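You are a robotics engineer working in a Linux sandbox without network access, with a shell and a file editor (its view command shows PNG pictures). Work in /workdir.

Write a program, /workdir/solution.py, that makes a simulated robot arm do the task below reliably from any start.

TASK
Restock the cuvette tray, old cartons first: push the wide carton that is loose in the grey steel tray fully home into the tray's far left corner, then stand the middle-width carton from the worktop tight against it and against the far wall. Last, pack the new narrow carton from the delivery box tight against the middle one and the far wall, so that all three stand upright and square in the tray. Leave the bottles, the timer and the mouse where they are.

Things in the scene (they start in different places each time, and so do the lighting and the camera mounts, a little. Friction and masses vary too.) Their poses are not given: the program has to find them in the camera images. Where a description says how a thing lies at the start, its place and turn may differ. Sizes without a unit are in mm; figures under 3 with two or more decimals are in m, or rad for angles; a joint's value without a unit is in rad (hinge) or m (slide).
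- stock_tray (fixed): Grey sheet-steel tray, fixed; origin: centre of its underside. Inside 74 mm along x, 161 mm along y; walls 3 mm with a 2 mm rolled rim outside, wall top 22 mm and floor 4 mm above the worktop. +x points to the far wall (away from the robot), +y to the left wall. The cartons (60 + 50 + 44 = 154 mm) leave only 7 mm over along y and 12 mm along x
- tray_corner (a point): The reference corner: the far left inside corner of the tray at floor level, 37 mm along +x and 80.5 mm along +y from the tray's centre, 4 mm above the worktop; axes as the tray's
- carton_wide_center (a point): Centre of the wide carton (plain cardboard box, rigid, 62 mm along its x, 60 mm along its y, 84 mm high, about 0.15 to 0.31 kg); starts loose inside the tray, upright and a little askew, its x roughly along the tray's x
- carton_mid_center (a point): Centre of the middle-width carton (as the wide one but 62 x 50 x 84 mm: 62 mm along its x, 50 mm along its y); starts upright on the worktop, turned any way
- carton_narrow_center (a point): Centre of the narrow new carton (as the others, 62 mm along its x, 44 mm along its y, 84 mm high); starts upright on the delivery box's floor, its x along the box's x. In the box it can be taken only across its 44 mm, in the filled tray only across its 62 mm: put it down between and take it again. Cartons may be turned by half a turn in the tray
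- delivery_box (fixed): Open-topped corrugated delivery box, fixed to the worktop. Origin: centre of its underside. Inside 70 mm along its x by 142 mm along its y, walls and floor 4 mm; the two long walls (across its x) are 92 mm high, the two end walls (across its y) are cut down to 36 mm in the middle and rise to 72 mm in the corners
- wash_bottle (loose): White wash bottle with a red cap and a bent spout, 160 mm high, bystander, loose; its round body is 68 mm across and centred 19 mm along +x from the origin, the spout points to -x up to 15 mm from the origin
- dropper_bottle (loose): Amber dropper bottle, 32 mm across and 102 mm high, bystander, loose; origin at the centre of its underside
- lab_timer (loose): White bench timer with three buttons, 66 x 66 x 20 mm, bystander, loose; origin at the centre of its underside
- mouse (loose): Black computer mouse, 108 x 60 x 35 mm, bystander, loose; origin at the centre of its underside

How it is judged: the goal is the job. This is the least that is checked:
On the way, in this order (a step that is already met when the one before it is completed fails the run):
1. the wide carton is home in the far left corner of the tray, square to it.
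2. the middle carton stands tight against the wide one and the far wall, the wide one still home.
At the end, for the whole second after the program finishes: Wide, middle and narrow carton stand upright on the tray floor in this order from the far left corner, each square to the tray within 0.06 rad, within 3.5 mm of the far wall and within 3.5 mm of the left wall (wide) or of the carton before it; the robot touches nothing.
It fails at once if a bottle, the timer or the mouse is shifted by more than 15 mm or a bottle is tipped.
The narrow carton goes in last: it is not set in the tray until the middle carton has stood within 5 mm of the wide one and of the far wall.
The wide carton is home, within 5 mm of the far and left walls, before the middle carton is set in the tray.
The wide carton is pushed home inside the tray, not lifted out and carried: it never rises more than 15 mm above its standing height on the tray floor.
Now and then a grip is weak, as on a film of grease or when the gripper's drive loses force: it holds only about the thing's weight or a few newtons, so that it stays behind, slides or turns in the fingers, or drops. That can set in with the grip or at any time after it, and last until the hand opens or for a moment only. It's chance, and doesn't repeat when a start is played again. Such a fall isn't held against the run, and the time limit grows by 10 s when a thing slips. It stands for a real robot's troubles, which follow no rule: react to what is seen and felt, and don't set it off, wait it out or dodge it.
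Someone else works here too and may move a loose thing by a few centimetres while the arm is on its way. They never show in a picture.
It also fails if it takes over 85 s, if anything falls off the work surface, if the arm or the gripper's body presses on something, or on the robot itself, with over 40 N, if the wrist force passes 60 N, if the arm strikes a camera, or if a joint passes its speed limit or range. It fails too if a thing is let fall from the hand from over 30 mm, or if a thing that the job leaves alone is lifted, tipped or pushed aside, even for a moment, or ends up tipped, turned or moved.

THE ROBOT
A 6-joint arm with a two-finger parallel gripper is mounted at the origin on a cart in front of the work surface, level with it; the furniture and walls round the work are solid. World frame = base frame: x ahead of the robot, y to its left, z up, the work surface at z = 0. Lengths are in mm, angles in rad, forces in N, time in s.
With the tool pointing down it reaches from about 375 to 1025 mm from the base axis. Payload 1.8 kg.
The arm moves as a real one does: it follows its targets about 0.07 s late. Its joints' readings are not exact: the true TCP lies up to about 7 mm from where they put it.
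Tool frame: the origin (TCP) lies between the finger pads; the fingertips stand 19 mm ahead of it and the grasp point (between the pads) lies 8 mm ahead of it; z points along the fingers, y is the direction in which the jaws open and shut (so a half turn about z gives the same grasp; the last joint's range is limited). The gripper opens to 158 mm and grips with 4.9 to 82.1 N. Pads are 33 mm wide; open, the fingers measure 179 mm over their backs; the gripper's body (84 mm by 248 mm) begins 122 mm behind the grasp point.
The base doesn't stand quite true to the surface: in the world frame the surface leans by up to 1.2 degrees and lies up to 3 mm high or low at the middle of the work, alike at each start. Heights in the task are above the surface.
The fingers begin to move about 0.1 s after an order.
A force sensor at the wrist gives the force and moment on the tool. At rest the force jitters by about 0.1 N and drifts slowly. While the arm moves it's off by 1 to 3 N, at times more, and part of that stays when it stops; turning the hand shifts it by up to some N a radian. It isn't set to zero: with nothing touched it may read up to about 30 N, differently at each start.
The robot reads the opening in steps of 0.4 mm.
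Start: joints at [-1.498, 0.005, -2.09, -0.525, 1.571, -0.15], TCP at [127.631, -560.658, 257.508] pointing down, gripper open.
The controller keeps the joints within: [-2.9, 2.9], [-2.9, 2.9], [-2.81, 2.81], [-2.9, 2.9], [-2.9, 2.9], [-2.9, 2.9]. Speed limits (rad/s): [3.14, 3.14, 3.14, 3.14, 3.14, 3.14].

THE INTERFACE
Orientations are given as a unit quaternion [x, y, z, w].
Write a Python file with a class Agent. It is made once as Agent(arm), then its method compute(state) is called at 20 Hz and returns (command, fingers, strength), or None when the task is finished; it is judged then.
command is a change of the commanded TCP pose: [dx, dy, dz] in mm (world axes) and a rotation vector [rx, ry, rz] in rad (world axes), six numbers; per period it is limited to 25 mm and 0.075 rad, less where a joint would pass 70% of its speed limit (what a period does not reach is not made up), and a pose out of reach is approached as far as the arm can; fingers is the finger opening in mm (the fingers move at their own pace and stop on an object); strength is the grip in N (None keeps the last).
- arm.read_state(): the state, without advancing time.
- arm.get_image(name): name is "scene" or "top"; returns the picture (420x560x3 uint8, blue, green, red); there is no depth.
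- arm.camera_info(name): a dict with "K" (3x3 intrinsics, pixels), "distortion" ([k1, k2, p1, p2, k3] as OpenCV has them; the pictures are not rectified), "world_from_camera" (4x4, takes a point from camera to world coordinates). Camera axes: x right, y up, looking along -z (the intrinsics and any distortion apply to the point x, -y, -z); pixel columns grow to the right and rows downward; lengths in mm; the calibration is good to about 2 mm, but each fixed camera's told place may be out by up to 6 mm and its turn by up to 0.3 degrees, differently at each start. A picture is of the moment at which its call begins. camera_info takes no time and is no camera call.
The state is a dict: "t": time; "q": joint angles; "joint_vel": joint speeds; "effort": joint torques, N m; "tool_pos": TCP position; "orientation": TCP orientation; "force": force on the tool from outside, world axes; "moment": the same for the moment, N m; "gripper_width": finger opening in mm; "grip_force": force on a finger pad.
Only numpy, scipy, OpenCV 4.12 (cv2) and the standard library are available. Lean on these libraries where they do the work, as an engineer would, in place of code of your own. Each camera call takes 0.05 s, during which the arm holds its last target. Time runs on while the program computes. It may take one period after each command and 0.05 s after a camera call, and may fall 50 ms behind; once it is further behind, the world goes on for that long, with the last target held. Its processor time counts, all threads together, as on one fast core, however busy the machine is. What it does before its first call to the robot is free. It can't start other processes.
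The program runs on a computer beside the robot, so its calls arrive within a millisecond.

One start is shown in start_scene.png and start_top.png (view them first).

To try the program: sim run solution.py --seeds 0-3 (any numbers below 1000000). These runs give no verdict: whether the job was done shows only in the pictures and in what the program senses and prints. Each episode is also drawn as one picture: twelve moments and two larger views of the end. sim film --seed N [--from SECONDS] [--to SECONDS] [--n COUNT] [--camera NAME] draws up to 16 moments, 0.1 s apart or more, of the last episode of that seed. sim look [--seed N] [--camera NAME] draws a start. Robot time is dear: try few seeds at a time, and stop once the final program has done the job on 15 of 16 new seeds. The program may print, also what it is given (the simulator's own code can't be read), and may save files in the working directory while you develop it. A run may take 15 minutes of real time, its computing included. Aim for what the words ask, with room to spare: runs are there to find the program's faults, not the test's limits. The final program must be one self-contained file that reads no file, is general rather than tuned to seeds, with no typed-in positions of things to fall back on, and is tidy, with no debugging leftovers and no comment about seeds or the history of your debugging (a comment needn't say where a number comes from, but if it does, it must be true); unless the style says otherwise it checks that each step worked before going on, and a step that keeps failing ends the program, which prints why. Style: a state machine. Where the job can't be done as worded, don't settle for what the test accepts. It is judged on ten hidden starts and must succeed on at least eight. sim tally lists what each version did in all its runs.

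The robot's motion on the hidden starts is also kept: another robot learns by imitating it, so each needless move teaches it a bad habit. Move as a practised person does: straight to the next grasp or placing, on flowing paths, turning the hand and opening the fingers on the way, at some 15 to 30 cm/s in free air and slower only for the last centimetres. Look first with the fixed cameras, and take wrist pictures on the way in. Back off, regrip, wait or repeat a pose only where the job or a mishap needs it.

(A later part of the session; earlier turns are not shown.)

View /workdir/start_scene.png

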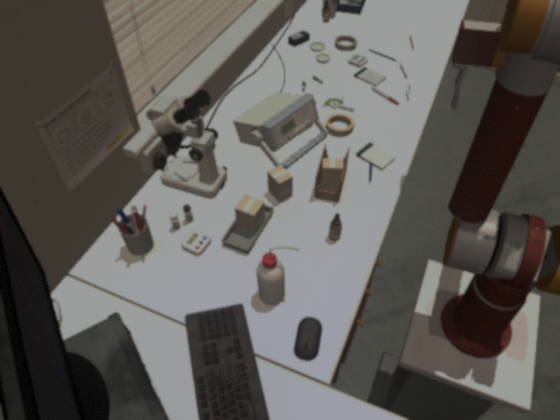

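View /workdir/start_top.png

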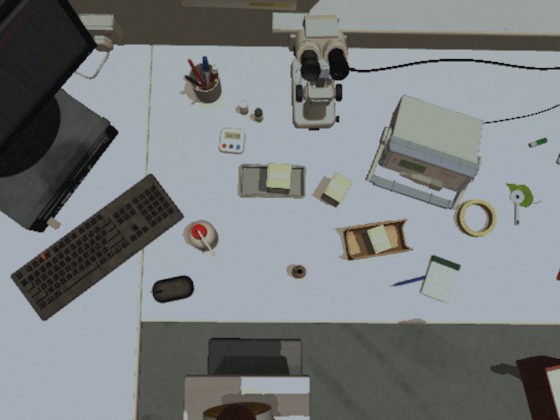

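```bash
cd /workdir && wc -l solution.py && sed -n 1,520p solution.py
```

```bash
cd /workdir && sed -n 520,1200p solution.py
```

```bash
cd /workdir && cat r.sh dev.py an.py ed.py; sim tally
```

```text
1236 solution.py
"""Restocks the cuvette tray: wide carton pushed home, then the middle and the narrow one packed against it.

The two fixed cameras find things by fitting box outlines to edges in the pictures; the gripper's body, seen
the same way, ties the arm to the cameras. The last millimetres of every placing are made by touch.
Lengths are in mm, in the frame of the work surface (z = 0 on it). A hand pose is (x, y, z, yaw, pitch).
"""
import itertools
from collections import deque
from dataclasses import dataclass, replace
from functools import cached_property, lru_cache

import cv2
import numpy as np
from scipy.optimize import least_squares
from scipy.spatial.transform import Rotation

cv2.setNumThreads(1)

# The things
CARTONS = {"wide": (62.0, 60.0, 84.0), "middle": (62.0, 50.0, 84.0), "narrow": (62.0, 44.0, 84.0)}
TRAY_OUTLINE, TRAY_CORNER, TRAY_WALL, TRAY_RIM = (84.0, 171.0, 22.0), (37.0, 80.5), 22.0, 5.5
BOX_OUTLINE, BOX_END_WALL = (78.0, 150.0, 92.0), 36.0
FLOOR = 4.0                                  # of the tray and of the box
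BOTTLE_RADIUS, BOTTLE_HEIGHT, CAP_HEIGHT, SPOUT_LENGTH = 34.0, 160.0, 135.0, 72.0

# The cell
WORK_AREA = (300.0, 780.0, -480.0, 260.0)    # x from, x to, y from, y to
SURFACE_POINT, SURFACE_LEAN = (550.0, -100.0, -4.9), (0.0177, 0.0029, 0.0)   # as the arm reads it, by touch
BODY_SIZE, BODY_BACK = (49.7, 245.0, 96.5), 182.5   # the gripper's housing; its centre behind the TCP
BODY_SHIFT = (-2.0, 2.0)                     # the housing is seen this far off the tool's axis: outwards, to the left
FINGERTIP, PAD_HALF_WIDTH, FINGER_THICKNESS = 19.0, 16.5, 12.0
START_TCP = (127.631, -560.658, 257.508)     # the controller's first target; the arm rests a little off it
PERIOD, WRIST_RANGE, SHOULDER_OFFSET, LEAST_REACH = 0.05, 2.7, 85.0, 395.0

# The way of working
TRAVEL_SPEED, NEAR_SPEED, SLIDE_SPEED, TOUCH_SPEED = 280.0, 150.0, 60.0, 14.0
ACCELERATION = 800.0
TURN_LEVER = 205.0                           # mm of travel that take as long as a turn of one radian
GRASP_HEIGHT = 66.0                          # TCP above a standing carton's underside
HOVER = 2.0                                  # a carried carton feels for the walls this far above the tray's floor
FIRST_GRIP, GRIP, TOUCH_FORCE, BUMP_FORCE = 12.0, 20.0, 4.0, 10.0
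MOST_SLIP = 35.0                             # how far a carton can sink in the fingers and still be held
HOME_GAP, HOME_SKEW = 3.0, 0.045
ATTEMPTS = 5


class Failure(Exception):
    """The job cannot go on."""


class Mishap(Exception):
    """A step went wrong in a way that a fresh look and another try may put right."""


# ---------------------------------------------------------------- geometry

def rigid(position, rotvec=(0.0, 0.0, 0.0)):
    pose = np.eye(4)
    pose[:3, :3] = cv2.Rodrigues(np.asarray(rotvec, float))[0]
    pose[:3, 3] = position
    return pose


def level(x, y, z, yaw=0.0):
    return rigid((x, y, z), (0.0, 0.0, yaw))


def apply(pose, points):
    return np.asarray(points, float) @ pose[:3, :3].T + pose[:3, 3]


def wrap(angle, period=np.pi):
    return (angle + period / 2) % period - period / 2


def tool_frame(pose):
    return level(*pose[:4]) @ rigid((0, 0, 0), (np.pi, 0, 0)) @ rigid((0, 0, 0), (0, pose[4], 0))


def raised(pose, height):
    return np.array([pose[0], pose[1], height, *pose[3:]])


WORLD_FROM_SURFACE = rigid(SURFACE_POINT, SURFACE_LEAN) @ level(-SURFACE_POINT[0], -SURFACE_POINT[1], 0)
SURFACE_FROM_WORLD = np.linalg.inv(WORLD_FROM_SURFACE)


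@dataclass(frozen=True, eq=False)
class Block:
    """A cuboid: its size, the pose of its centre, and which kind of edges it shows."""
    size: tuple
    pose: np.ndarray
    look: str = None

    @classmethod
    def standing(cls, size, x, y, yaw, floor=0.0, look=None):
        return cls(tuple(size), level(x, y, floor + size[2] / 2, yaw), look)

    @cached_property
    def inverse(self):
        return np.linalg.inv(self.pose)

    @property
    def xy(self):
        return self.pose[:2, 3]

    @property
    def yaw(self):
        return np.arctan2(self.pose[1, 0], self.pose[0, 0])

    @property
    def top(self):
        return self.pose[2, 3] + self.size[2] / 2

    @property
    def bottom(self):
        return self.pose[2, 3] - self.size[2] / 2

    def moved(self, dx=0.0, dy=0.0, turn=0.0, dz=0.0):
        pose = level(0, 0, 0, turn) @ self.pose
        pose[:3, 3] = self.pose[:3, 3] + (dx, dy, dz)
        return Block(self.size, pose, self.look)

    def local(self, xy):
        return apply(self.inverse, (xy[0], xy[1], self.pose[2, 3]))[:2]

    def covers(self, xy, margin=0.0):
        return bool((np.abs(self.local(xy)) < np.array(self.size[:2]) / 2 + margin).all())

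    def footprint(self):
        return apply(self.pose, np.array([(1, 1, 0), (1, -1, 0), (-1, -1, 0), (-1, 1, 0)]) * self.size / 2)[:, :2]

    def walls(self, end_height, thickness=4.0):
        sx, sy, sz = self.size
        return [Block(size, self.pose @ rigid(np.multiply(place, (side, side, 1))))
                for size, place in (((thickness, sy, sz), ((sx - thickness) / 2, 0, 0)),
                                    ((sx, thickness, end_height), (0, (sy - thickness) / 2, (end_height - sz) / 2)))
                for side in (1, -1)]


def hidden(points, eye, blocks):
    """Which points have one of the blocks between them and the eye."""
    if not blocks:
        return np.zeros(len(points), bool)
    inverse = np.array([b.inverse[:3] for b in blocks])
    half = np.array([b.size for b in blocks])[:, :, None] / 2
    start = inverse[:, :, :3] @ points.T + inverse[:, :, 3:]
    ray = (inverse @ np.r_[eye, 1.0])[:, :, None] - start + 1e-9
    a, b = (-half - start) / ray, (half - start) / ray
    leave = np.maximum(a, b).min(axis=1)
    return ((np.minimum(a, b).max(axis=1) < leave) & (leave > 0)).any(axis=0)


# How brightness changes outwards across an edge (1 up, -1 down, 0 either way, None: edge not used), for:
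# outline of a side, crease between sides, outline of the top, crease between top and side.
EDGE_SIGNS = {"carton": (1, None, 0, -1), "box": (1, None, 1, None), "hand": (1, None, 1, -1)}


@lru_cache(maxsize=None)
def edge_samples(size, look, facing, spacing=8.0):
    """Points on the edges of the faces that face the eye: position, edge direction, a point inside, sign."""
    half, axes, rows = np.array(size) / 2, np.eye(3), []
    for (along, i, j), si, sj in itertools.product(((0, 2, 1), (1, 2, 0), (2, 0, 1)), (1, -1), (1, -1)):
        seen_i, seen_j = facing[i] == si, facing[j] == sj
        sign = EDGE_SIGNS[look][2 * (i == 2 and seen_i) + (seen_i and seen_j)]
        if sign is None or not (seen_i or seen_j) or (look == "box" and along == 0 and si > 0):
            continue
        face_i, face_j = si * half[i] * axes[i], sj * half[j] * axes[j]
        for step in np.linspace(-1, 1, int(size[along] / spacing) + 2)[1:-1]:
            at = step * half[along] * axes[along]
            rows.append(np.r_[at + face_i + face_j, axes[along], at + (face_i if seen_i else face_j), sign])
    rows = np.array(rows)
    return rows[:, :3], rows[:, 3:6], rows[:, 6:9], rows[:, 9]


def tray_samples(eye, spacing=8.0):
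    """As edge_samples, for the tray. Its upright faces show as dark bands, which no shadow outside can mimic."""
    rows = []
    for i, side in itertools.product((0, 1), (1, -1)):
        out, along = side * np.eye(3)[i], np.eye(3)[1 - i]
        slant = (eye @ out - TRAY_CORNER[i]) / eye[2]
        if slant > 0.16:            # (distance from the wall's inner face, height, sign)
            profile = [(TRAY_RIM, 20.0, -1), (3.0, 0.0, 1)]
        elif slant < -0.1:
            profile = [(TRAY_RIM, 20.5, 1), (0.0, 21.5, 1), (0.0, FLOOR, -1)]
        else:
            profile = [(TRAY_RIM, 20.0, 1)]
        reach = TRAY_CORNER[1 - i] - 4
        for (offset, z, sign), step in itertools.product(profile, np.linspace(-reach, reach, int(2 * reach / spacing))):
            at = (TRAY_CORNER[i] + offset) * out + step * along + (0, 0, z - TRAY_WALL / 2)
            rows.append(np.r_[at, along, at - 10 * out, sign])
    rows = np.array(rows)
    return rows[:, :3], rows[:, 3:6], rows[:, 6:9], rows[:, 9]


def robot_blocks(tool, base_angle, opening):
    """Rough shapes of what, besides the gripper's housing, can block a view: fingers, bracket, wrist, arm."""
    arm = level(*apply(tool, (0, 0, -280)), base_angle)
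    return [Block(size, frame @ rigid(place)) for frame, size, place in (
        (tool, (36, 16, 150), (0, opening / 2 + 7, -55)), (tool, (36, 16, 150), (0, -opening / 2 - 7, -55)),
        (tool, (36, 36, 70), (-42, 0, -145)), (tool, (76, 76, 108), (0, 0, -286)),
        (arm, (200, 84, 84), (-100, 0, 0)), (arm, (110, 185, 110), (-195, -45, 0)),
        (arm, (450, 100, 450), (-400, -75, 200)))]


def housing(tool):
    shift = level(0, 0, 0, np.arctan2(tool[1, 3], tool[0, 3]))[:2, :2] @ BODY_SHIFT
    return Block(BODY_SIZE, tool @ rigid((0, 0, -BODY_BACK), (np.pi, 0, 0)), "hand").moved(*shift)


# ---------------------------------------------------------------- pictures

class Grid:
    """Square cells over an area of the work surface."""

    def __init__(self, area, cell):
        self.origin, self.cell = np.array([area[0], area[2]]), cell
        self.shape = (int((area[3] - area[2]) / cell), int((area[1] - area[0]) / cell))

    def frame(self, height):
        return level(*self.origin, height) @ np.diag([self.cell, self.cell, 1.0, 1.0])

    def cells(self, xy):
        return np.round((np.asarray(xy) - self.origin) / self.cell).astype(np.int32)

    def places(self, cells):
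        return np.asarray(cells) * self.cell + self.origin

    def read(self, values, xy):
        cells = np.clip(self.cells(xy), 0, np.array(self.shape[::-1]) - 1)
        return values[cells[..., 1], cells[..., 0]]


class Camera:
    def __init__(self, name, info):
        self.name, self.K = name, np.array(info["K"])
        self.told = SURFACE_FROM_WORLD @ np.array(info["world_from_camera"]) @ np.diag([1.0, -1.0, -1.0, 1.0])
        self.maps = cv2.initUndistortRectifyMap(self.K, np.array(info["distortion"]), None, self.K, (560, 420),
                                                cv2.CV_32FC1)
        self.mixer = None
        self.correct(np.zeros(6))

    def correct(self, error):
        self.error = np.array(error)
        pose = self.told @ rigid(error[:3], error[3:])
        self.eye, self.P = pose[:3, 3], self.K @ np.linalg.inv(pose)[:3]

    def project(self, points):
        return cv2.perspectiveTransform(np.asarray(points, float).reshape(-1, 1, 3), self.P)[:, 0]

    def plan_view(self, image, frame, shape):
        """The image as it falls on the xy plane of the frame."""
        return cv2.warpPerspective(image, (self.P @ frame)[:, [0, 1, 3]], shape[::-1],
                                   flags=cv2.INTER_LINEAR | cv2.WARP_INVERSE_MAP, borderMode=cv2.BORDER_REPLICATE)

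    def develop(self, raw):
        """Undistorts; the channels become brightness, warmth and purpleness, the worktop being (1, 0, 0)."""
        image = cv2.remap(raw.astype(np.float32), *self.maps, cv2.INTER_LINEAR, borderMode=cv2.BORDER_REPLICATE)
        if self.mixer is None:
            grid = Grid(WORK_AREA, 8.0)
            worktop = np.median(self.plan_view(image, grid.frame(0.0), grid.shape), axis=(0, 1))
            self.mixer = np.array([[1 / 3, 1 / 3, 1 / 3], [-1.5, 0, 1.5], [1, -2, 1]]) / worktop
        return cv2.transform(image, self.mixer)


@dataclass
class Picture:
    camera: Camera
    image: np.ndarray
    tool: np.ndarray        # the tool's pose at that moment, as far as it was known
    robot: list

    def sample(self, pixels):
        return cv2.remap(self.image, pixels.astype(np.float32), None, cv2.INTER_LINEAR)

    @cached_property
    def unblocked(self):
        """0 where the robot is, 1 elsewhere."""
        mask = np.ones(self.image.shape[:2], np.float32)
        corners = np.array(list(itertools.product((-0.5, 0.5), repeat=3)))
        for block in (*self.robot, housing(self.tool)):
            pixels = self.camera.project(apply(block.pose, corners * np.add(block.size, 8.0)))
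            cv2.fillConvexPoly(mask, cv2.convexHull(pixels.astype(np.int32)), 0.0)
        return mask

    def plan(self, grid, height):
        return self.camera.plan_view(self.image, grid.frame(height), grid.shape)

    def clutter(self):
        """1 where something other than the bare worktop shows."""
        small = cv2.resize(self.image, None, fx=0.25, fy=0.25, interpolation=cv2.INTER_AREA)
        worktop = np.float32([1, 0, 0])
        for tolerance in (0.2, 0.08):
            bare = (np.linalg.norm(small - worktop, axis=2) < tolerance).astype(np.float32)
            worktop = (cv2.GaussianBlur(small * bare[..., None], None, 7)
                       / (cv2.GaussianBlur(bare, None, 7)[..., None] + 1e-6))
        contrast = cv2.blur(self.image, (3, 3)) - cv2.resize(worktop, self.image.shape[1::-1])
        mask = (np.linalg.norm(contrast, axis=2) > 0.085).astype(np.float32)
        return cv2.morphologyEx(mask, cv2.MORPH_CLOSE, np.ones((5, 5)))


@dataclass
class Matches:
    """Edge points of a block, each with the line in the picture on which it was found."""
    camera: Camera
    points: np.ndarray
    directions: np.ndarray
    normals: np.ndarray     # in the picture, towards the brighter side
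    levels: np.ndarray
    weights: np.ndarray
    support: np.ndarray

    def misfit(self, block):
        pixels = self.camera.project(apply(block.pose, self.points))
        return self.weights * ((pixels * self.normals).sum(axis=1) - self.levels)


def match_edges(picture, block, screens, reach):
    """Looks for each visible edge point of the block within `reach` pixels; hidden points get no weight."""
    camera = picture.camera
    eye = apply(block.inverse, camera.eye)
    facing = tuple(np.sign(eye) * (np.abs(eye) > np.array(block.size) / 2))
    points, along, inside, sign = tray_samples(eye) if block.look == "tray" else edge_samples(block.size, block.look, facing)
    pixels, ahead, inward = (camera.project(apply(block.pose, p)) for p in (points, points + along, inside))
    scale = np.linalg.norm(ahead - pixels, axis=1) + 1e-9
    tangent = (ahead - pixels) / scale[:, None]
    normal = tangent[:, ::-1] * (1, -1)
    normal *= (np.sign(((pixels - inward) * normal).sum(axis=1)) * np.where(sign < 0, -1, 1))[:, None]
    robot = picture.robot if block.look == "hand" else [*picture.robot, housing(picture.tool)]
    seen = ~hidden(apply(block.pose, points), camera.eye, [*screens, *robot])
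    seen &= (scale > 0.15) & (pixels > 3).all(axis=1) & (pixels < np.array(picture.image.shape[1::-1]) - 4).all(axis=1)

    offsets = np.arange(-reach - 1, reach + 1.01, 0.5)
    line = pixels[:, None] + offsets[:, None] * normal[:, None]
    profile = sum(picture.sample(line + s * tangent[:, None]) for s in (-1.2, 0.0, 1.2)) / 3
    slope = profile[:, 2:] - profile[:, :-2]
    strength = np.linalg.norm(slope, axis=2) * np.where((slope[..., 0] < 0) & (sign != 0)[:, None], 0.1, 1.0)
    before, here, after, offsets = strength[:, :-2], strength[:, 1:-1], strength[:, 2:], offsets[2:-2]
    merit = here / (here + 0.015 + 0.045 * profile[:, 2:-2, 0]) * ((here >= before) & (here >= after))
    best = np.arange(len(points)), np.argmax(merit * np.exp(-0.5 * (offsets / reach) ** 2), axis=1)
    bend = np.minimum(before[best] - 2 * here[best] + after[best], -1e-6)
    offset = offsets[best[1]] + 0.25 * np.clip((before[best] - after[best]) / bend, -1, 1)
    return Matches(camera, points, along * seen[:, None], normal, (pixels * normal).sum(axis=1) + offset,
                   merit[best] * seen, merit[best] * seen * np.exp(-0.5 * (offset / 0.7) ** 2))


def edge_scores(picture, block, screens, shifts):
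    """How well the block's edges show when its outline is shifted in the picture by each of the shifts."""
    found = match_edges(picture, block, screens, 1.5)
    at = picture.camera.project(apply(block.pose, found.points)) + shifts[:, None]
    step = picture.sample(at + 0.7 * found.normals)[..., 0] - picture.sample(at - 0.7 * found.normals)[..., 0]
    return np.tanh(7 * step) @ found.directions.sum(axis=1)


def solve(residuals, start, scale):
    return least_squares(residuals, start, x_scale=scale, loss="cauchy", f_scale=0.35, max_nfev=5,
                         xtol=1e-3, ftol=1e-3).x


def fit(pictures, shape, spread, screens=(), reaches=(3.0, 1.5)):
    """Finds v for which the blocks shape(v), one per picture, lie on the pictures' edges.

    Returns v, how well the worse supported level direction is borne out (0 to 1), and the points in view.
    """
    v, spread = np.zeros(len(spread)), np.array(spread)
    for reach in reaches:
        found = [match_edges(p, b, screens, reach) for p, b in zip(pictures, shape(v))]
        v = solve(lambda w: np.concatenate([*map(Matches.misfit, found, shape(w)), 0.3 * w / spread]), v, spread / 5)
    found = [match_edges(p, b, screens, 1.5) for p, b in zip(pictures, shape(v))]
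    directions, support = np.vstack([m.directions for m in found]), np.concatenate([m.support for m in found])
    shares = directions @ [[1.0, 0.0], [0.0, 1.0], [0.5, 0.5]]
    return v, (support @ shares / (shares.sum(axis=0) + 3)).min(), int(directions.sum())


def fit_block(pictures, block, screens=(), reaches=(3.0, 1.5)):
    v, quality, in_view = fit(pictures, lambda w: [block.moved(*w)] * len(pictures), (8.0, 8.0, 0.2), screens, reaches)
    return block.moved(*v), quality, in_view


def find_rectangles(pictures, size, height, area, yaws, cell=2.5):
    """Places (x, y, yaw) where the outline of a level rectangle shows, the best first."""
    x0, x1, y0, y1 = area
    nx, ny = np.round(np.array(size) / cell).astype(int)
    found = []
    for yaw in yaws:
        turn = np.abs(level(0, 0, 0, yaw)[:2, :2])
        extent = turn @ (x1 - x0, y1 - y0) + np.array(size) + 4 * cell
        cols, rows = (extent / cell).astype(int)
        frame = (level((x0 + x1) / 2, (y0 + y1) / 2, height, yaw) @ level(*(-extent / 2), 0)
                 @ np.diag([cell, cell, 1.0, 1.0]))
        across = 0
        for picture in pictures:
            view = picture.camera.plan_view(picture.image, frame, (rows, cols))
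            slopes = np.sqrt([cv2.transform(cv2.Sobel(view, -1, *d, scale=0.125) ** 2, np.ones((1, 3)))
                              for d in ((1, 0), (0, 1))])
            unblocked = picture.camera.plan_view(picture.unblocked, frame, (rows, cols))
            across = across + unblocked * slopes / (slopes[0] + slopes[1] + 0.04)
        ex = cv2.blur(across[0] - 0.5 * across[1], (1, ny))[ny // 2:rows - ny + ny // 2]
        ey = cv2.blur(across[1] - 0.5 * across[0], (nx, 1))[:, nx // 2:cols - nx + nx // 2]
        sides = np.array([ex[:, :-nx], ex[:, nx:], ey[:-ny], ey[ny:]])
        score = sides.mean(axis=0) + 0.5 * sides.min(axis=0)
        r, c = np.nonzero(score == cv2.dilate(score, np.ones((7, 7))))
        x, y, _ = apply(frame, np.c_[c + nx / 2, r + ny / 2, 0 * c]).T
        found.append(np.c_[score[r, c], x, y, 0 * x + yaw][(x > x0) & (x < x1) & (y > y0) & (y < y1)])
    found = np.vstack(found)
    found = found[np.argsort(-found[:, 0]), 1:]
    while len(found):
        yield found[0]
        found = found[(np.hypot(*(found[:, :2] - found[0, :2]).T) > 10) | (np.abs(wrap(found[:, 2] - found[0, 2])) > 0.3)]


def largest_patch(mask, grid, what):
    mask = cv2.morphologyEx(mask.astype(np.uint8), cv2.MORPH_CLOSE, np.ones((5, 5)))
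    outlines = cv2.findContours(mask, cv2.RETR_EXTERNAL, cv2.CHAIN_APPROX_NONE)[0]
    if not outlines:
        raise Failure(f"cannot see {what}")
    return grid.places(max(map(cv2.convexHull, outlines), key=cv2.contourArea)[:, 0]).astype(np.float32)


def around(xy, radius):
    return xy[0] - radius, xy[0] + radius, xy[1] - radius, xy[1] + radius


def disc(radius):
    return cv2.getStructuringElement(cv2.MORPH_ELLIPSE, (2 * radius + 1, 2 * radius + 1))


# ---------------------------------------------------------------- the scene

class Scene:
    """Where things are, and what stands in the way."""
    SURE, LIKELY = 0.44, 0.33      # fit qualities

    def __init__(self, top, side):
        self.things = {}
        self.grid = Grid((100.0, 900.0, -640.0, 320.0), 4.0)
        self.find_bottle(top)
        self.find_box(top)
        self.find_tray(top)
        self.align(side)
        self.adjust([top, side], (1.5,))
        for name, area in (("wide", around(self.tray.xy, 55)), ("narrow", around(self.box.xy, 55)), ("middle", WORK_AREA)):
            block, quality = self.search(name, CARTONS[name], [top, side], area, worktop_only=name == "middle")
            if quality < 0.25:
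                raise Failure(f"cannot find the {name} carton")
            self.things[name] = block
        self.adjust([top, side], (1.5,))
        self.settle_tray([top, side], 6.0, 0.03)
        self.adjust([top, side], (1.5,))
        self.bystanders = self.carve(top, side)

    @property
    def tray(self):
        return self.things["tray"]

    @property
    def box(self):
        return self.things["box"]

    def find_bottle(self, top):
        """The wash bottle by its red cap; the spout is the bright line that leaves the cap's centre."""
        grid = Grid(WORK_AREA, 2.0)
        light, warm, purple = top.plan(grid, CAP_HEIGHT).transpose(2, 0, 1)
        cap = largest_patch((warm > 0.8 * light) & (purple > 0.7 * light) & (light > 0.2), grid, "the wash bottle")
        centre = cv2.minEnclosingCircle(cap)[0]

        def ridge(yaw):
            frame = level(*centre, BOTTLE_HEIGHT - 5, yaw) @ level(6, -6, 0) @ np.diag([3.0, 6.0, 1.0, 1.0])
            left, middle, right = top.camera.plan_view(top.image, frame, (3, 16))[..., 0]
            return np.minimum(middle - left, middle - right).clip(0).sum()
        yaw = max(np.arange(0, 2 * np.pi, 0.08), key=ridge)
        self.things["bottle"] = Block.standing((1.8 * BOTTLE_RADIUS, 1.8 * BOTTLE_RADIUS, 140.0), *centre, yaw)

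    def find_box(self, top):
        grid = Grid(WORK_AREA, 2.0)
        light, warm, purple = top.plan(grid, 0.7 * BOX_OUTLINE[2]).transpose(2, 0, 1)
        brown = (warm > 0.55 * light) & (purple < 0.5 * light) & (light > 0.15)
        centre, (a, b), angle = cv2.minAreaRect(largest_patch(brown, grid, "the delivery box"))
        box = Block.standing(BOX_OUTLINE, *centre, wrap(np.radians(angle) + (a > b) * np.pi / 2), look="box")
        self.things["box"] = fit_block([top], box, reaches=(4.0, 2.5, 1.5))[0]

    def find_tray(self, top):
        places = find_rectangles([top], TRAY_OUTLINE[:2], TRAY_OUTLINE[2], WORK_AREA, np.arange(-0.6, 0.61, 0.075))
        place = next(p for p in places if not self.box.covers(p, 30))
        self.things["tray"] = Block.standing(TRAY_OUTLINE, *place, look="tray")
        if self.settle_tray([top], 16.0, 0.09) < 0.2:
            raise Failure("cannot find the tray")

    def settle_tray(self, pictures, distance, turn):
        """Tries all nearby poses, since the tray's parallel edges and its shadow would trap a local fit."""
        moves = np.array(list(itertools.product(np.linspace(-distance, distance, 21), repeat=2)))
        centre, screens = self.tray.pose[:3, 3], self.screens("tray")
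        shifts = [p.camera.project(centre + np.pad(moves, ((0, 0), (0, 1)))) - p.camera.project(centre) for p in pictures]
        turns = np.arange(-turn, turn + 1e-6, 0.015)
        scores = np.array([sum(edge_scores(p, self.tray.moved(turn=t), screens, s) for p, s in zip(pictures, shifts))
                           for t in turns])
        i, j = np.unravel_index(np.argmax(scores), scores.shape)
        self.things["tray"], quality, _ = fit_block(pictures, self.tray.moved(*moves[j], turns[i]), screens, (1.5,))
        return quality

    def align(self, picture):
        """Turns the picture's camera so that the edges of the tray and the box fall where it shows them."""
        camera = picture.camera
        shifts = np.array(list(itertools.product(np.arange(-10, 10.1, 0.5), repeat=2)))
        scores = sum(edge_scores(picture, self.things[n], self.screens(n), shifts) for n in ("tray", "box"))
        du, dv = shifts[np.argmax(scores)] / camera.K[0, 0]
        camera.correct(camera.error + (0, 0, 0, dv, -du, 0))

    def adjust(self, pictures, reaches):
        """Fits the things and the errors of both cameras' told poses together."""
        cameras = [p.camera for p in pictures]
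        names = [n for n in self.things if n != "bottle"]
        spread = np.tile([3.5, 3.5, 3.5, 0.003, 0.003, 0.003], 2)

        def blocks(v):
            for camera, error in zip(cameras, v[:12].reshape(2, 6)):
                camera.correct(error)
            return [self.things[n].moved(*move) for n, move in zip(names, v[12:].reshape(-1, 3))]

        def residuals(v):
```

```text
        def residuals(v):
            # The prior is split into many small terms so that the robust loss does not discount it.
            return np.concatenate([m.misfit(b) for b, both in zip(blocks(v), found) for m in both]
                                  + [np.tile(0.1 * v[:12] / spread, 36)])
        for reach in reaches:
            found = [[match_edges(p, self.things[n], self.screens(n), reach) for p in pictures] for n in names]
            start = np.r_[cameras[0].error, cameras[1].error, np.zeros(3 * len(names))]
            scale = np.r_[spread, np.tile((2.0, 2.0, 0.05), len(names))]
            self.things.update(zip(names, blocks(solve(residuals, start, scale))))

    def screens(self, name):
        """The solids that may hide the named thing. Cartons are grown a little, to hide edges that they touch."""
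        blocks = []
        for other, block in self.things.items():
            if other == name:
                continue
            if other in ("box", "tray"):
                blocks += block.walls(BOX_END_WALL if other == "box" else block.size[2])
            else:
                blocks.append(replace(block, size=tuple(np.add(block.size, 3.0))))
        return blocks

    def holder(self, xy):
        return next((n for n in ("tray", "box") if self.things[n].covers(xy)), None)

    def search(self, name, size, pictures, area, worktop_only=False):
        """The best fit within the area of a carton that rests with the given size along x, y and z."""
        taken = [b for n, b in self.things.items() if n != name and (worktop_only or n not in ("tray", "box"))]

        def resting(place):
            return Block.standing(size, *place, FLOOR * bool(self.holder(place)), "carton")

        def possible(block, overlap):
            holder = self.holder(block.xy)
            if holder and abs(wrap(block.yaw - self.things[holder].yaw)) > np.pi / 4:
                return False
            core = replace(block, size=tuple(np.subtract(size, 2 * overlap))).footprint().astype(np.float32)
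            return not any(cv2.intersectConvexConvex(core, b.footprint().astype(np.float32))[0] for b in taken)
        places = find_rectangles(pictures, size[:2], size[2] + FLOOR / 2, area, np.arange(0, np.pi, np.pi / 18))
        guesses = itertools.islice((b for b in map(resting, places) if possible(b, 10.0)), 6)
        fits = [fit_block(pictures, guess, self.screens(name))[:2] for guess in guesses]
        return max((f for f in fits if possible(f[0], 3.0)), key=lambda f: f[1], default=(None, 0.0))

    def follow(self, name, pictures):
        """Looks for a carton at and near its known place, and returns how good the best fit is.

        The known place is given up only for a convincing fit: a half-hidden or shaded carton says little.
        """
        known = self.things[name]
        block, quality, in_view = fit_block(pictures, known, self.screens(name))
        if quality < self.SURE:
            other, its_quality = self.search(name, known.size, pictures, around(known.xy, 65))
            if its_quality > max(quality + 0.08, self.LIKELY) and np.linalg.norm(other.xy - known.xy) > 6:
                self.things[name] = other
                return its_quality
        elif in_view >= 45 or np.linalg.norm(block.xy - known.xy) > 3:
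            self.things[name] = block
        return quality

    def slot(self, name):
        """The carton's final place in the tray's frame, given where the carton before it stands."""
        index = list(CARTONS).index(name)
        edge = TRAY_CORNER[1]
        if index:
            before = list(CARTONS)[index - 1]
            edge = self.tray.local(self.things[before].xy)[1] - CARTONS[before][1] / 2
        return np.array([TRAY_CORNER[0], edge]) - np.array(CARTONS[name][:2]) / 2

    def gaps(self, name):
        """Gap to the far wall, gap to the left, and skew."""
        block = self.things[name]
        return (*(self.slot(name) - self.tray.local(block.xy)), wrap(block.yaw - self.tray.yaw))

    def is_home(self, name):
        far, left, skew = np.abs(self.gaps(name))
        return self.things[name].size == CARTONS[name] and max(far, left) < HOME_GAP and skew < HOME_SKEW

    def carve(self, top, side):
        """An upper bound on the height of everything that has no model: where neither camera sees the worktop."""
        masks = [(p.camera, p.clutter()) for p in (top, side)]
        heights, solid = np.zeros(self.grid.shape, np.uint8), True
        for z, bound in ((8, 38), (45, 38), (75, 105), (110, 140), (145, 175), (180, 210)):
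            for camera, mask in masks[:1 if z == 8 else 2]:
                solid = solid & (camera.plan_view(mask, self.grid.frame(z), self.grid.shape) > 0.5)
            heights[solid] = bound
        # Only the furniture, which reaches beyond the far side of the work, stands taller than the dropper bottle.
        patches = cv2.connectedComponents((heights > 105).astype(np.uint8))[1]
        furniture = np.isin(patches, patches[:, self.grid.cells((WORK_AREA[1] - 30, 0))[0]:]) & (patches > 0)
        heights[(heights > 105) & ~furniture] = 105
        # The dropper bottle is dark; what only seems as tall, and is pale, is a shadow.
        light, warm, _ = top.plan(self.grid, 80.0).transpose(2, 0, 1)
        patches = cv2.connectedComponents((heights >= 105).astype(np.uint8))[1]
        heights[(patches > 0) & ~np.isin(patches, patches[(light - warm < 0.32) | furniture])] = 38
        for name, block in self.things.items():
            grown = replace(block, size=tuple(np.add(block.size, 24.0)))
            cv2.fillConvexPoly(heights, self.grid.cells(grown.footprint()), 0)
        bottle = self.things["bottle"]
        centre, tip = (self.grid.cells(apply(bottle.pose, (r, 0, 0))[:2]).tolist() for r in (0, SPOUT_LENGTH))
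        cv2.circle(heights, centre, round(BOTTLE_RADIUS / self.grid.cell), BOTTLE_HEIGHT, -1)
        cv2.line(heights, centre, tip, BOTTLE_HEIGHT, 3)
        return heights

    def heights(self, without=()):
        heights = self.bystanders.copy()
        for name in sorted(set(self.things) - {"bottle", *without}, key=lambda n: self.things[n].top):
            block = self.things[name]
            cv2.fillConvexPoly(heights, self.grid.cells(block.footprint()), block.top + 1)
        return np.maximum(heights, self.bystanders)

    def opening_for(self, name, pose, width):
        """The widest useful opening with which the fingers come down clear of the neighbours."""
        heights = cv2.dilate(self.heights((name, "box")), disc(1))
        for spare in (18.0, 14.0, 10.0):
            reach = width / 2 + spare + FINGER_THICKNESS + 4
            fingers = [(x, s * y, 0) for x in (-PAD_HALF_WIDTH, 0, PAD_HALF_WIDTH) for y in (reach - 10, reach) for s in (1, -1)]
            if self.grid.read(heights, apply(level(*pose[:4]), fingers)[:, :2]).max() < pose[2] - FINGERTIP:
                return width + 2 * spare
        return width + 14.0

    def free_spot(self, name, start, end):
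        """A place on the worktop, on the way from start to end, with room to turn the open hand round a carton."""
        heights = self.heights((name,))
        places = self.grid.places(np.moveaxis(np.indices(heights.shape)[::-1], 0, -1))
        cost = sum(np.linalg.norm(places - p[:2], axis=2) for p in (start, end))
        for taller_than, least, wanted in ((0, 46, 58), (45, 74, 90), (170, 135, 145)):
            room = self.grid.cell * cv2.distanceTransform((heights <= taller_than).astype(np.uint8), cv2.DIST_L2, 5)
            cost += np.where(room < least, np.inf, 4 * np.maximum(wanted - room, 0))
        reach = np.linalg.norm(places, axis=2)
        cost[(reach < LEAST_REACH + 20) | (reach > 700)] = np.inf
        if np.isinf(cost.min()):
            raise Failure("there is no free place on the worktop to put a carton down")
        return places[np.unravel_index(np.argmin(cost), cost.shape)]

    def route(self, start, end, half_size, hang, without=(), floors=(0.0, 0.0)):
        """The shortest arch from above start to above end that keeps the hand and its load clear of everything.

        The load reaches half_size to the sides of the TCP and hang below it; floors are least heights for the ends.
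        """
        heights = np.maximum(self.heights(without), (self.bystanders + 20.0) * (self.bystanders > 100))
        heights = cv2.dilate(heights, disc(5))
        outline = np.array(list(itertools.product(np.linspace(-1, 1, 3), np.linspace(-1, 1, 5)))) * half_size

        def least_height(poses):
            cos, sin = np.cos(poses[..., 3:4]), np.sin(poses[..., 3:4])
            points = np.stack([poses[..., 0:1] + cos * outline[:, 0] - sin * outline[:, 1],
                               poses[..., 1:2] + sin * outline[:, 0] + cos * outline[:, 1]], axis=-1)
            return self.grid.read(heights, points).max(axis=-1) + (hang + 12.0)
        low = [max(least_height(p), p[2], floor) for p, floor in zip((start, end), floors)]
        u = np.linspace(0, 1, 41)[:, None]
        ease = u * u * (3 - 2 * u)
        way = end - start
        distance = np.hypot(*way[:2]) + 1e-6
        sideways = np.array([-way[1], way[0], 0, 0, 0]) / distance
        best, least_cost = None, np.inf
        for swerve in (0, 30, -30, 65, -65, 100, -100):
            path = start + ease * way + swerve * 4 * ease * (1 - ease) * sideways
            if swerve and np.hypot(path[:, 0], path[:, 1]).min() < LEAST_REACH:
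                continue
            needed = least_height(path)
            for first, last, bulge in itertools.product({low[0], max(low[0], needed.max())},
                                                        {low[1], max(low[1], needed.max())}, (1, 2, 3.5, 5)):
                lift = bulge * min(distance / 6, 30.0)
                rise = max(lift - max(first - last, 0) / 2, 0), max(lift - max(last - first, 0) / 2, 0)
                path[:, 2:3] = first + ease * (last - first) + 3 * u * (1 - u) * ((1 - u) * rise[0] + u * rise[1])
                cost = np.linalg.norm(np.diff(path[:, :3], axis=0), axis=1).sum() + first + last + 0.2 * abs(swerve)
                if cost < least_cost and (path[:, 2] >= needed - 1e-6).all():
                    best, least_cost = path.copy(), cost
        return best


# ---------------------------------------------------------------- the hand

class Hand:
    """Leads the TCP along paths with limited speed and acceleration, and keeps what the arm senses."""

    def __init__(self, state):
        x_axis = Rotation.from_quat(state["orientation"]).apply((1, 0, 0))
        self.sent = SURFACE_FROM_WORLD @ tool_frame((*START_TCP, np.arctan2(x_axis[1], x_axis[0]), 0.0))
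        self.sightings = []                       # (xy, how far the cameras see the hand from where it reads)
        self.lead = np.array([*self.sent[:3, 3], np.arctan2(self.sent[1, 0], self.sent[0, 0]), 0.0])
        self.recent = deque([self.lead] * 4, maxlen=4)
        self.trail = deque([self.lead[:3]] * 6, maxlen=6)
        self.tilt = np.array(SURFACE_LEAN)        # the hand starts square to the base, not to the surface
        self.trim = np.zeros(2)                   # makes up for the joints' friction on the way down
        self.forces = deque(maxlen=5)
        self.opening, self.strength = state["gripper_width"], GRIP
        self.speed = 0.0
        self.follow([])
        self.sense(state)

    @staticmethod
    def reading(state):
        return SURFACE_FROM_WORLD @ rigid(state["tool_pos"], Rotation.from_quat(state["orientation"]).as_rotvec())

    def sense(self, state):
        self.state = state
        self.force = SURFACE_FROM_WORLD[:3, :3] @ state["force"]
        self.forces.append(self.force)

    def resting_force(self):
        return np.median(self.forces, axis=0)

    def offset(self, xy):
        """What to add to a pose as the arm reads it to get the pose as the cameras see it."""
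        if not self.sightings:
            return np.zeros(5)
        weights = [(np.sum((at - xy[:2]) ** 2) + 60.0 ** 2) ** -2 for at, _ in self.sightings]
        return np.average([offset for _, offset in self.sightings], axis=0, weights=weights)

    def tool(self, state):
        reading = self.reading(state)
        dx, dy, _, turn, _ = self.offset(reading[:2, 3])
        return Block((), reading).moved(dx, dy, turn).pose

    def position(self):
        return self.tool(self.state)[:3, 3]

    def nearest_yaw(self, yaw, xy):
        """Of the yaws half a turn apart, the nearest to the present one; the last joint's ends are shunned."""
        def cost(option):
            last_joint = abs(np.arctan2(xy[1], xy[0]) - np.arcsin(SHOULDER_OFFSET / np.hypot(*xy[:2])) - option)
            return abs(option - self.lead[3]) + 0.1 * last_joint + 10 * (last_joint > WRIST_RANGE)
        return min(wrap(yaw) + np.pi * np.arange(-2, 3), key=cost)

    def is_astray(self):
        """Whether the TCP is far from every target it was lately given."""
        return np.linalg.norm(np.array(self.trail) - self.reading(self.state)[:3, 3], axis=1).min() > 20

    def follow(self, legs, slow_for=0.0):
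        """Replaces the path by legs of (pose or poses, speed); its last `slow_for` mm are taken at NEAR_SPEED."""
        poses, limits = [self.lead], [TRAVEL_SPEED]
        for targets, speed in legs:
            for target in np.atleast_2d(targets):
                count = int(np.ceil(self.length(target - poses[-1]) / (1.0 if speed < SLIDE_SPEED else 3.0) - 1e-3))
                poses += list(np.linspace(poses[-1], target, count + 1)[1:])
                limits[-1] = min(limits[-1], speed)
                limits += [speed] * count
        self.path = np.array(poses)
        self.along = np.r_[0, np.cumsum(self.length(np.diff(self.path, axis=0)))]
        self.done = 0.0
        spans = [self.at(self.along + d)[:, :3] for d in (-15.0, 0.0, 15.0)]
        bend = np.linalg.norm(spans[0] - 2 * spans[1] + spans[2], axis=1) / 15.0 ** 2
        bend[(self.along < 15) | (self.along > self.along[-1] - 15)] = 0
        self.limits = np.minimum(limits, np.where(self.along > self.along[-1] - slow_for, NEAR_SPEED, np.inf))
        squares = np.minimum(self.limits ** 2, ACCELERATION / (bend + 1e-9))
        squares[-1] = 0.0
        self.braking = np.minimum.accumulate((squares + 2 * ACCELERATION * self.along)[::-1])[::-1]

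    @staticmethod
    def length(change):
        return np.maximum(np.linalg.norm(change[..., :3], axis=-1), TURN_LEVER * np.linalg.norm(change[..., 3:], axis=-1))

    def at(self, distance):
        return np.array([np.interp(distance, self.along, column) for column in self.path.T]).T

    def left(self):
        return self.along[-1] - self.done

    def remainder(self):
        return self.path[self.along > self.done]

    def arrived(self):
        return self.left() <= 0 and self.length(self.recent[0] - self.recent[-1]) < 0.05

    def nudge(self, shift):
        """Drops the path, and shifts the target without smoothing."""
        held = np.mean(self.recent, axis=0) + np.r_[shift, 0, 0]
< truncated lines 268-393 >
... NEAR_SPEED), (raised(corrected, brink - 9), SLIDE_SPEED)]
        hand.follow(legs + [(corrected, NEAR_SPEED)])
        yield from self.move(until=lambda: hand.left() <= 0, guard=True)
        return self.grip

    def grip(self):
        """Closes the fingers, lightly at first so that the carton can settle between them."""
        hand, scene = self.hand, self.scene
        block = scene.things[self.name]
        width = block.size[self.grasp_axis]
        hand.opening, hand.strength = width - 12.0, FIRST_GRIP
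        widths = deque([np.inf], maxlen=2)
        for _ in range(20):
            yield
            widths.append(hand.state["gripper_width"])
            if widths[-1] > width + 8:
                self.free_force = hand.resting_force()
            else:
                hand.strength = GRIP
                if widths[0] - widths[1] < 0.5 and widths[1] < width + 3:
                    break
        if abs(widths[-1] - width) > 3:
            raise Mishap(f"the fingers stopped at {widths[-1]:.0f} mm instead of {width:.0f} mm")
        along_pads, _, depth = apply(np.linalg.inv(hand.tool(hand.state)), block.pose[:3, 3])
        upright = rigid((along_pads, 0, depth), (np.pi, 0, 0))
        self.held = replace(block, pose=upright @ level(0, 0, 0, (1 - self.grasp_axis) * np.pi / 2))
        self.aloft = self.in_doubt = False
        if self.grasp_axis == 1:
            return self.set_aside
        return self.push_home if scene.holder(block.xy) == "tray" else self.carry

    def carry(self):
        """Takes the carton to the tray, comes in low from the free side and lowers it beside its neighbour."""
        hand, scene = self.hand, self.scene
        slot = scene.slot(self.name)
        entry = self.pose_in_tray((-0.5, slot[1] - 4.0))
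        floor_height = entry[2]
        yield from self.lift_over(self.pose_in_tray((0.0, slot[1] - 30.0)))
        legs = [(hand.remainder(), TRAVEL_SPEED), (raised(entry, floor_height + TRAY_WALL + 2), NEAR_SPEED)]
        if self.name == list(CARTONS)[-1]:
            # There is too little room to come down blind: feel for the neighbour from just above the wall.
            hand.follow(legs)
            yield from self.move(until=hand.arrived, guard=True)
            self.free_force = hand.resting_force()
            yield from self.push(1, "its neighbour")
            hand.nudge(-1.5 * scene.tray.pose[:3, 1])
            entry, legs = hand.lead, []
        inwards = 2.5 * np.r_[scene.tray.pose[:3, 0], 0, 0]
        hand.follow(legs + [(raised(entry, floor_height + 12), SLIDE_SPEED),
                            (raised(entry + inwards, floor_height + HOVER), SLIDE_SPEED)])
        yield from self.move(until=lambda: hand.position()[2] < floor_height + 14, guard=True)
        self.aloft = False
        baseline = hand.resting_force()
        yield from self.move(until=lambda: hand.arrived() or hand.force[2] - baseline[2] > 2 * TOUCH_FORCE)
        if not hand.arrived():
            # Inside the walls, what it meets is the floor: it has sunk a little in the fingers.
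            hand.halt()
            self.held = self.held.moved(dz=hand.position()[2] - floor_height)
            hand.nudge((0.0, 0.0, HOVER))
        if legs:
            self.free_force = baseline
        return self.push_home

    def push_home(self):
        """Pushes the carton against the far wall, then against what is on its left, and lets go."""
        hand, scene, name = self.hand, self.scene, self.name
        slot = scene.slot(name)
        near = self.pose_in_tray(slot - (3.0, 3.5))
        if self.gaps().max() > 9 or abs(near[3] - hand.lead[3]) > 0.02:
            hand.follow([(raised(near, near[2] + 0.5), SLIDE_SPEED)])
            yield from self.move(until=lambda: hand.left() <= 0, guard=True)
            yield
        self.wall_error += yield from self.push(0, "the far wall")
        yield from self.push(1, "its left-hand stop", lean=0.6 * TOUCH_FORCE)
        hand.follow([(raised(hand.lead, near[2] - 0.5), TOUCH_SPEED)])
        yield from self.move(until=lambda: hand.left() <= 0)
        self.packed.append(name)
        yield from self.let_go(20.0, look_ahead=True)
        xy = apply(scene.tray.pose, (*slot, 0))[:2]
        scene.things[name] = Block.standing(CARTONS[name], *xy, scene.tray.yaw, FLOOR, "carton")
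        return self.reach if self.next_carton() else self.inspect

    def set_aside(self):
        """Stands the carton on the worktop, turned so that the hand can take it next as the tray needs it."""
        hand, scene = self.hand, self.scene
        slot = apply(scene.tray.pose, (*scene.slot(self.name), 0))
        spot = scene.free_spot(self.name, hand.lead, slot)
        down = self.pose_for(spot, 0.0, hand.nearest_yaw(scene.tray.yaw + (1 - self.grasp_axis) * np.pi / 2, spot))
        yield from self.lift_over(down)
        sunk = yield from self.lower(down)
        yield from self.let_go(np.hypot(*self.held.size[:2]) + 24.0 - self.held.size[self.grasp_axis])
        return self.find_again if self.in_doubt or sunk > 3 else self.turn_hand

    def turn_hand(self):
        """Turns the open hand round the standing carton to take it across its length."""
        hand, scene = self.hand, self.scene
        block = scene.things[self.name]
        hand.follow([(self.plan_grasp()[0], TRAVEL_SPEED)])
        yield from self.move(until=lambda: hand.left() < 60)
        scene.follow(self.name, [self.picture(self.cameras[1])])
        if np.linalg.norm(scene.things[self.name].xy - block.xy) > 6:
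            raise Mishap("it does not stand where it was put")
        scene.things[self.name] = block
        yield from self.move(until=lambda: hand.left() <= 0)
        return self.grip

    def inspect(self):
        """Withdraws the hand and checks the whole row."""
        yield from self.withdraw()
        if self.row_is_disturbed([self.picture(camera) for camera in self.cameras]):
            return self.reach
        for name in CARTONS:
            print("{}: {:.1f} mm from the far wall, {:.1f} mm gap on its left, {:.3f} rad askew".format(name, *self.scene.gaps(name)))
        return None

    def recover(self):
        """After a mishap: a carton that is still held in the air is put down; otherwise the hand just opens."""
        hand = self.hand
        if self.held is not None and self.aloft and self.is_gripped():
            hand.halt()
            self.in_doubt = True
            return self.set_aside
        hand.brake()
        if self.held is not None or hand.opening < hand.state["gripper_width"] + 1:
            yield from self.let_go(20.0)
        yield from self.move(until=hand.arrived)
        return self.find_again

    def find_again(self):
        """Lifts the hand clear and looks for the carton, moving out of the view if need be."""
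        hand, scene, name = self.hand, self.scene, self.name
        hand.follow([(raised(hand.lead, max(hand.lead[2], 170.0)), NEAR_SPEED)])
        for move, needed in ((self.move(until=hand.arrived), scene.SURE), (self.withdraw(), scene.LIKELY)):
            yield from move
            pictures = [self.picture(camera) for camera in self.cameras]
            fits = [fit_block(pictures, scene.things[name], scene.screens(name))[:2],
                    scene.search(name, CARTONS[name], pictures, around(scene.things[name].xy, 150))]
            block, quality = max(fits, key=lambda f: f[1])
            if quality >= needed:
                scene.things[name] = block
                return self.reach
        raise Failure(f"cannot find the {name} carton standing")

    # Seeing

    def picture(self, camera):
        state = self.arm.read_state()
        image = camera.develop(self.arm.get_image(camera.name))
        tool = self.hand.tool(state)
        return Picture(camera, image, tool, robot_blocks(tool, state["q"][0], state["gripper_width"]))

    def look(self):
        """Takes both pictures while the hand moves on, and notes where they show the hand to be."""
        pictures = []
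        for camera in self.cameras:
            pictures.append(self.picture(camera))
            yield
            yield
        hand, at = self.hand, pictures[-1].tool[:2, 3]
        bodies = [housing(p.tool) for p in pictures]
        v, quality, _ = fit(pictures, lambda w: [b.moved(*w) for b in bodies], (10.0, 10.0, 0.03, 10.0),
                            reaches=(3.5, 2.0) if hand.sightings else (7.0, 4.0, 2.0))
        if quality > self.scene.LIKELY:
            hand.sightings.append((at, hand.offset(at) + (v[0], v[1], 0.0, v[2], 0.0)))
        return pictures

    def row_is_disturbed(self, pictures):
        """Checks the packed cartons; from the first that is not home on, they count as not packed."""
        for index, name in enumerate(self.packed):
            self.scene.follow(name, pictures)
            if not self.scene.is_home(name):
                self.say("the {} carton is not home: gaps {:.1f} and {:.1f} mm, skew {:.3f}".format(name, *self.scene.gaps(name)))
                self.mishaps[name] += 1
                if self.mishaps[name] >= ATTEMPTS:
                    raise Failure(f"the {name} carton will not stay home")
                del self.packed[index:]
                return True
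        return False

    # Poses

    def plan_grasp(self, near_yaw=None):
        """The hand's pose and opening for taking the carton in work."""
        scene, block = self.scene, self.scene.things[self.name]
        holder = scene.holder(block.xy)
        self.grasp_axis = int(holder == "box")
        xy, yaw = block.xy, block.yaw
        if holder == "tray":
            across, along = scene.tray.local(xy)
            xy = apply(scene.tray.pose, (np.clip(across, -4.5, 4.5) + self.wall_error, along, 0))[:2]
        yaw += (1 - self.grasp_axis) * np.pi / 2
        yaw = self.hand.nearest_yaw(yaw, xy) if near_yaw is None else near_yaw + wrap(yaw - near_yaw)
        pose = np.array([*xy, block.bottom + GRASP_HEIGHT, yaw, 0.0])
        width = block.size[self.grasp_axis]
        return pose, width + 28.0 if holder == "box" else scene.opening_for(self.name, pose, width)

    def pose_for(self, xy, floor, yaw):
        """The hand's pose, at the given yaw, that stands the held carton at xy on a floor."""
        centre = apply(tool_frame((0, 0, 0, yaw, 0)), self.held.pose[:3, 3])
        return np.array([*(np.r_[xy, floor + self.held.size[2] / 2] - centre), yaw, 0.0])

    def gaps(self):
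        """How far the held carton really is from its place in the tray, along the tray's axes."""
        centre = apply(self.hand.tool(self.hand.state), self.held.pose[:3, 3])
        return self.scene.slot(self.name) + (self.wall_error, 0) - self.scene.tray.local(centre)

    def pose_in_tray(self, place):
        tray = self.scene.tray
        xy = apply(tray.pose, (place[0] + self.wall_error, place[1], 0))[:2]
        return self.pose_for(xy, FLOOR, self.hand.nearest_yaw(tray.yaw + np.pi / 2, xy))

    # Moving

    def is_gripped(self):
        return self.hand.state["gripper_width"] > self.held.size[self.grasp_axis] - 5

    def watch(self):
        if self.held is not None and not self.is_gripped():
            raise Mishap("it slipped out of the fingers")
        if self.hand.is_astray():
            raise Mishap("the arm does not follow")

    def move(self, until, guard=False):
        """Lets the hand go on until the condition holds; with a guard, a bump is a mishap."""
        hand = self.hand
        baseline = hand.resting_force() if self.held is None or self.aloft else self.free_force
        least = np.inf          # a carton gripped on a floor may start out pressed against it
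        while not until():
            yield
            self.watch()
            force = np.linalg.norm(hand.force - baseline)
            least = min(least, force)
            if guard and force > least + BUMP_FORCE:
                hand.halt()
                raise Mishap("the hand ran into something")

    def withdraw(self):
        """Takes the empty hand up and to the right, out of both cameras' way."""
        hand = self.hand
        bearing = np.arctan2(hand.lead[1], hand.lead[0]) - 0.35
        xy = np.clip(np.hypot(*hand.lead[:2]) - 60, 440, 560) * np.array([np.cos(bearing), np.sin(bearing)])
        aside = np.array([*xy, 230.0, hand.nearest_yaw(hand.lead[3], xy), 0.0])
        arch = self.scene.route(hand.lead, aside, (PAD_HALF_WIDTH, hand.opening / 2 + FINGER_THICKNESS), FINGERTIP)
        hand.follow([(arch[0], NEAR_SPEED), (arch, TRAVEL_SPEED)])
        yield from self.move(until=hand.arrived)

    def push(self, axis, what, lean=None):
        """Creeps along one of the tray's axes until the carton touches, and returns how much later than expected.

        Meanwhile it may lean with a light force along the other axis.
        """
        hand, axes = self.hand, self.scene.tray.pose[:3, :3]
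        for _ in range(60):
            felt, gap = (self.free_force - hand.force) @ axes, self.gaps()[axis]
            rubbing = (0.3 if gap < 1.5 else 0.7) * (max(-felt[2], 0) + max(felt[1 - axis], 0))
            if felt[axis] > min(TOUCH_FORCE + rubbing, BUMP_FORCE):
                hand.halt()
                self.say(f"touched {what}, {-gap:+.1f} mm from where it was expected")
                if gap > 5.0:
                    raise Mishap(f"something stopped it short of {what}")
                return -gap
            if gap < -6.0:
                break
            sideways = 0.0 if lean is None else np.clip(3.0 * (lean - felt[1 - axis]), -TOUCH_SPEED, TOUCH_SPEED / 2)
            hand.nudge((TOUCH_SPEED * axes[:, axis] + sideways * axes[:, 1 - axis]) * PERIOD)
            yield
            self.watch()
        raise Mishap(f"it did not meet {what}")

    def lift_over(self, down):
        """Carries the carton towards the pose `down`, and returns as the hand nears the place above it."""
        hand = self.hand
        half_size = (self.held.size[1 - self.grasp_axis] / 2, self.held.size[self.grasp_axis] / 2 + FINGER_THICKNESS)
        hang = self.held.pose[2, 3] + self.held.size[2] / 2 + (MOST_SLIP if self.in_doubt else 5.0)
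        start, legs = hand.lead.copy(), []
        if self.scene.holder(start[:2]) == "box" and not self.aloft:
            # Squared to the walls round it, the carton comes out without rubbing.
            start[3] += wrap(self.scene.box.yaw - start[3])
            start[2] += 15.0
            legs = [(start, NEAR_SPEED)]
        arch = self.scene.route(start, down, half_size, hang, without=(self.name,),
                                floors=(hand.lead[2] + 25, down[2] + 30))
        hand.follow(legs + [(arch[0], NEAR_SPEED), (arch, TRAVEL_SPEED)])
        self.aloft = True
        yield from self.move(until=lambda: hand.left() < 60)

    def lower(self, down):
        """Goes on down to the pose `down` until the carton is felt to stand. Returns how much sooner that was."""
        hand = self.hand
```

```text
#!/bin/bash
sim run ${2:-dev.py} --seeds $1 > last.txt; cat last.txt >> all.txt
python3 - <<'P'
import re
out=''
for l in open('last.txt'):
    l=l.strip()
    if 'drawn' in l or l=='printed:': continue
    if re.search(r': (survey|grip|push_home|carry|set_aside|turn_hand|inspect|reach)$',l): continue
    m=re.search(r'touched (.*), (\S+) mm',l)
    if m: out+=' [%s %s]'%({'the far wall':'F','its left-hand stop':'L','its neighbour':'N','down':'D'}[m[1]],m[2]); continue
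    m=re.search(r'(\w+): (\S+) mm from the far wall, (\S+) mm .* (\S+) rad',l)
    if m: out+=('\n   ' if m[1]=='wide' else ' ')+'%s(%s %s %s)'%m.groups(); continue
    if l.startswith('peaks'): out+=' '+l[l.index('{'):]+'\n  '; continue
    out+='\n'+('' if l.startswith('seed') else '   ')+l
print(out)
P
import pickle,time,os
exec(open('/workdir/solution.py').read())
_A=Agent; _fit=fit; FITS=[]
def fit(pictures,shape,spread,screens=(),reaches=(3.0,1.5)):
    r=_fit(pictures,shape,spread,screens,reaches); b=shape(r[0])
    FITS.append((AG.hand.state['t'],[AG.ids.get(id(p)) for p in pictures],[(x.size,x.pose,x.look) for x in b],r))
    return r
class Spy:
    def __init__(s,arm): s.arm=arm; s.ims=[]
    def read_state(s): return s.arm.read_state()
    def camera_info(s,n): return s.arm.camera_info(n)
    def get_image(s,n):
        st=s.arm.read_state(); im=s.arm.get_image(n); s.ims.append((n,st,im)); return im
class Agent(_A):
    def __init__(s,arm):
        global AG; AG=s
        s.log=[]; s.ids={}; s.keep=[]; s.msgs=[]; super().__init__(Spy(arm))
    def picture(s,c):
        p=super().picture(c); s.ids[id(p)]=len(s.arm.ims)-1; s.keep.append(p); return p
    def say(s,m):
        s.msgs.append((s.hand.state['t'],s.name,str(m))); super().say(m)
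    def compute(s,st):
        t=time.process_time()
        try: r=super().compute(st)
        except Exception:
            import traceback; print(traceback.format_exc()); r=None
        s.log.append(dict(st,sent=s.hand.sent[:3,3].copy(),pos=s.hand.reading(st)[:3,3],cpu=time.process_time()-t,cmd=r,held=s.held is not None))
        if r is None or st['t']>83:
            k=int(abs(s.arm.camera_info('top')['world_from_camera'][0,3])*1000)
            pickle.dump(dict(log=s.log,ims=s.arm.ims,ci={n:s.arm.camera_info(n) for n in('top','scene')},err={c.name:c.error for c in s.cameras},fits=FITS,msgs=s.msgs,sight=s.hand.sightings,
              things={n:(b.size,b.pose,b.look) for n,b in s.scene.things.items()} if s.scene else None,tools=[p.tool for p in s.keep]),open('/workdir/data/run_%d.pkl'%k,'wb'))
            print('log',k,'sightings',[(o[[0,1,3]]*[1,1,1000]).round(1).tolist() for _,o in s.hand.sightings]); return None
        return r
import pickle,sys,numpy as np,cv2
import solution as V
from solution import *
from draw import draw
np.set_printoptions(precision=1,suppress=True,linewidth=200)
def L(k): return pickle.load(open('data/run_%s.pkl'%k,'rb'))
def trace(d,a,b):
    f0=None
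    for r in d['log']:
        if a<=r['t']<=b:
            if f0 is None: f0=r['force'];m0=r['moment']
            print('%.2f'%r['t'],r['sent'],r['pos']-r['sent'],r['force']-f0,((r['moment']-m0)*100).round(),'w%.1f g%.1f cpu%d'%(r['gripper_width'],r['grip_force'],r['cpu']*1e3),[m[2] for m in d['msgs'] if abs(m[0]-r['t'])<.01] or '')
def pics(d):
    cs={n:Camera(n,d['ci'][n]) for n in d['ci']}; out=[]
    for (n,st,im),T in zip(d['ims'],d['tools']):
        out.append(Picture(cs[n],cs[n].develop(im),T,robot_blocks(T,st['q'][0],st['gripper_width'])))
    for n,c in cs.items(): c.correct(d['err'][n])
    return out
def fits(d,a=0.1,b=99,show=True):
    P=pics(d); tiles=[]
    for t,ids,bl,r in d['fits']:
        if a<=t<=b:
            B=[Block(*x) for x in bl]; print('%.2f'%t,ids,B[0].size,B[0].pose[:3,3],'yaw %.2f'%B[0].yaw,r[0].round(3).tolist(),'q%.2f'%r[1],r[2])
            if show:
              for i,x in zip(ids,B):
                im=draw(V,P[i],[x],[[]],x.pose[:3,3],*(((100,75),1.5) if False else ((40,30),4) if x.look!='hand' else ((80,60),2))); cv2.putText(im,'%.1f q%.2f'%(t,r[1]),(3,14),0,.5,(255,0,0)); tiles.append(im)
    if tiles:
        tiles=tiles[:36]; tiles+=[tiles[0]*0]*(-len(tiles)%6)
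        cv2.imwrite('z.png',cv2.vconcat([cv2.hconcat(tiles[i:i+6]) for i in range(0,len(tiles),6)]))
if __name__=='__main__':
    d=L(sys.argv[1]); {'t':trace,'f':fits}[sys.argv[2]](d,*map(float,sys.argv[3:]))
s=open('solution.py').read()
def rep(a,b):
    global s
    assert s.count(a)==1,(s.count(a),a)
    s=s.replace(a,b)
def between(a,b,new):
    global s
    i=s.index(a); j=s.index(b,i) if b else len(s); s=s[:i]+new+s[j:]
def save(): open('solution.py','w').write(s)
version 1, probe.py: 1 runs, on seeds 0; peak wrist force 0 N, highest fall 0 mm, largest shift of a thing to be left alone 0 mm
version 2, probe.py: 16 runs, on seeds 0-15; peak wrist force 0 N, highest fall 0 mm, largest shift of a thing to be left alone 0 mm
version 3, probe2.py: 1 runs, on seeds 0; peak wrist force 29 N, highest fall 0 mm, largest shift of a thing to be left alone 0 mm
version 4, probe3.py: 3 runs, on seeds 0,5,10; peak wrist force 18 N, highest fall 0 mm, largest shift of a thing to be left alone 0 mm
version 5, dev.py: 24 runs, on seeds 0-16; peak wrist force 28 N, highest fall 141 mm, largest shift of a thing to be left alone 0 mm
version 6, probe4.py: 1 runs, on seeds 0; peak wrist force 2 N, highest fall 0 mm, largest shift of a thing to be left alone 0 mm
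The program as it stands hasn't run.
```

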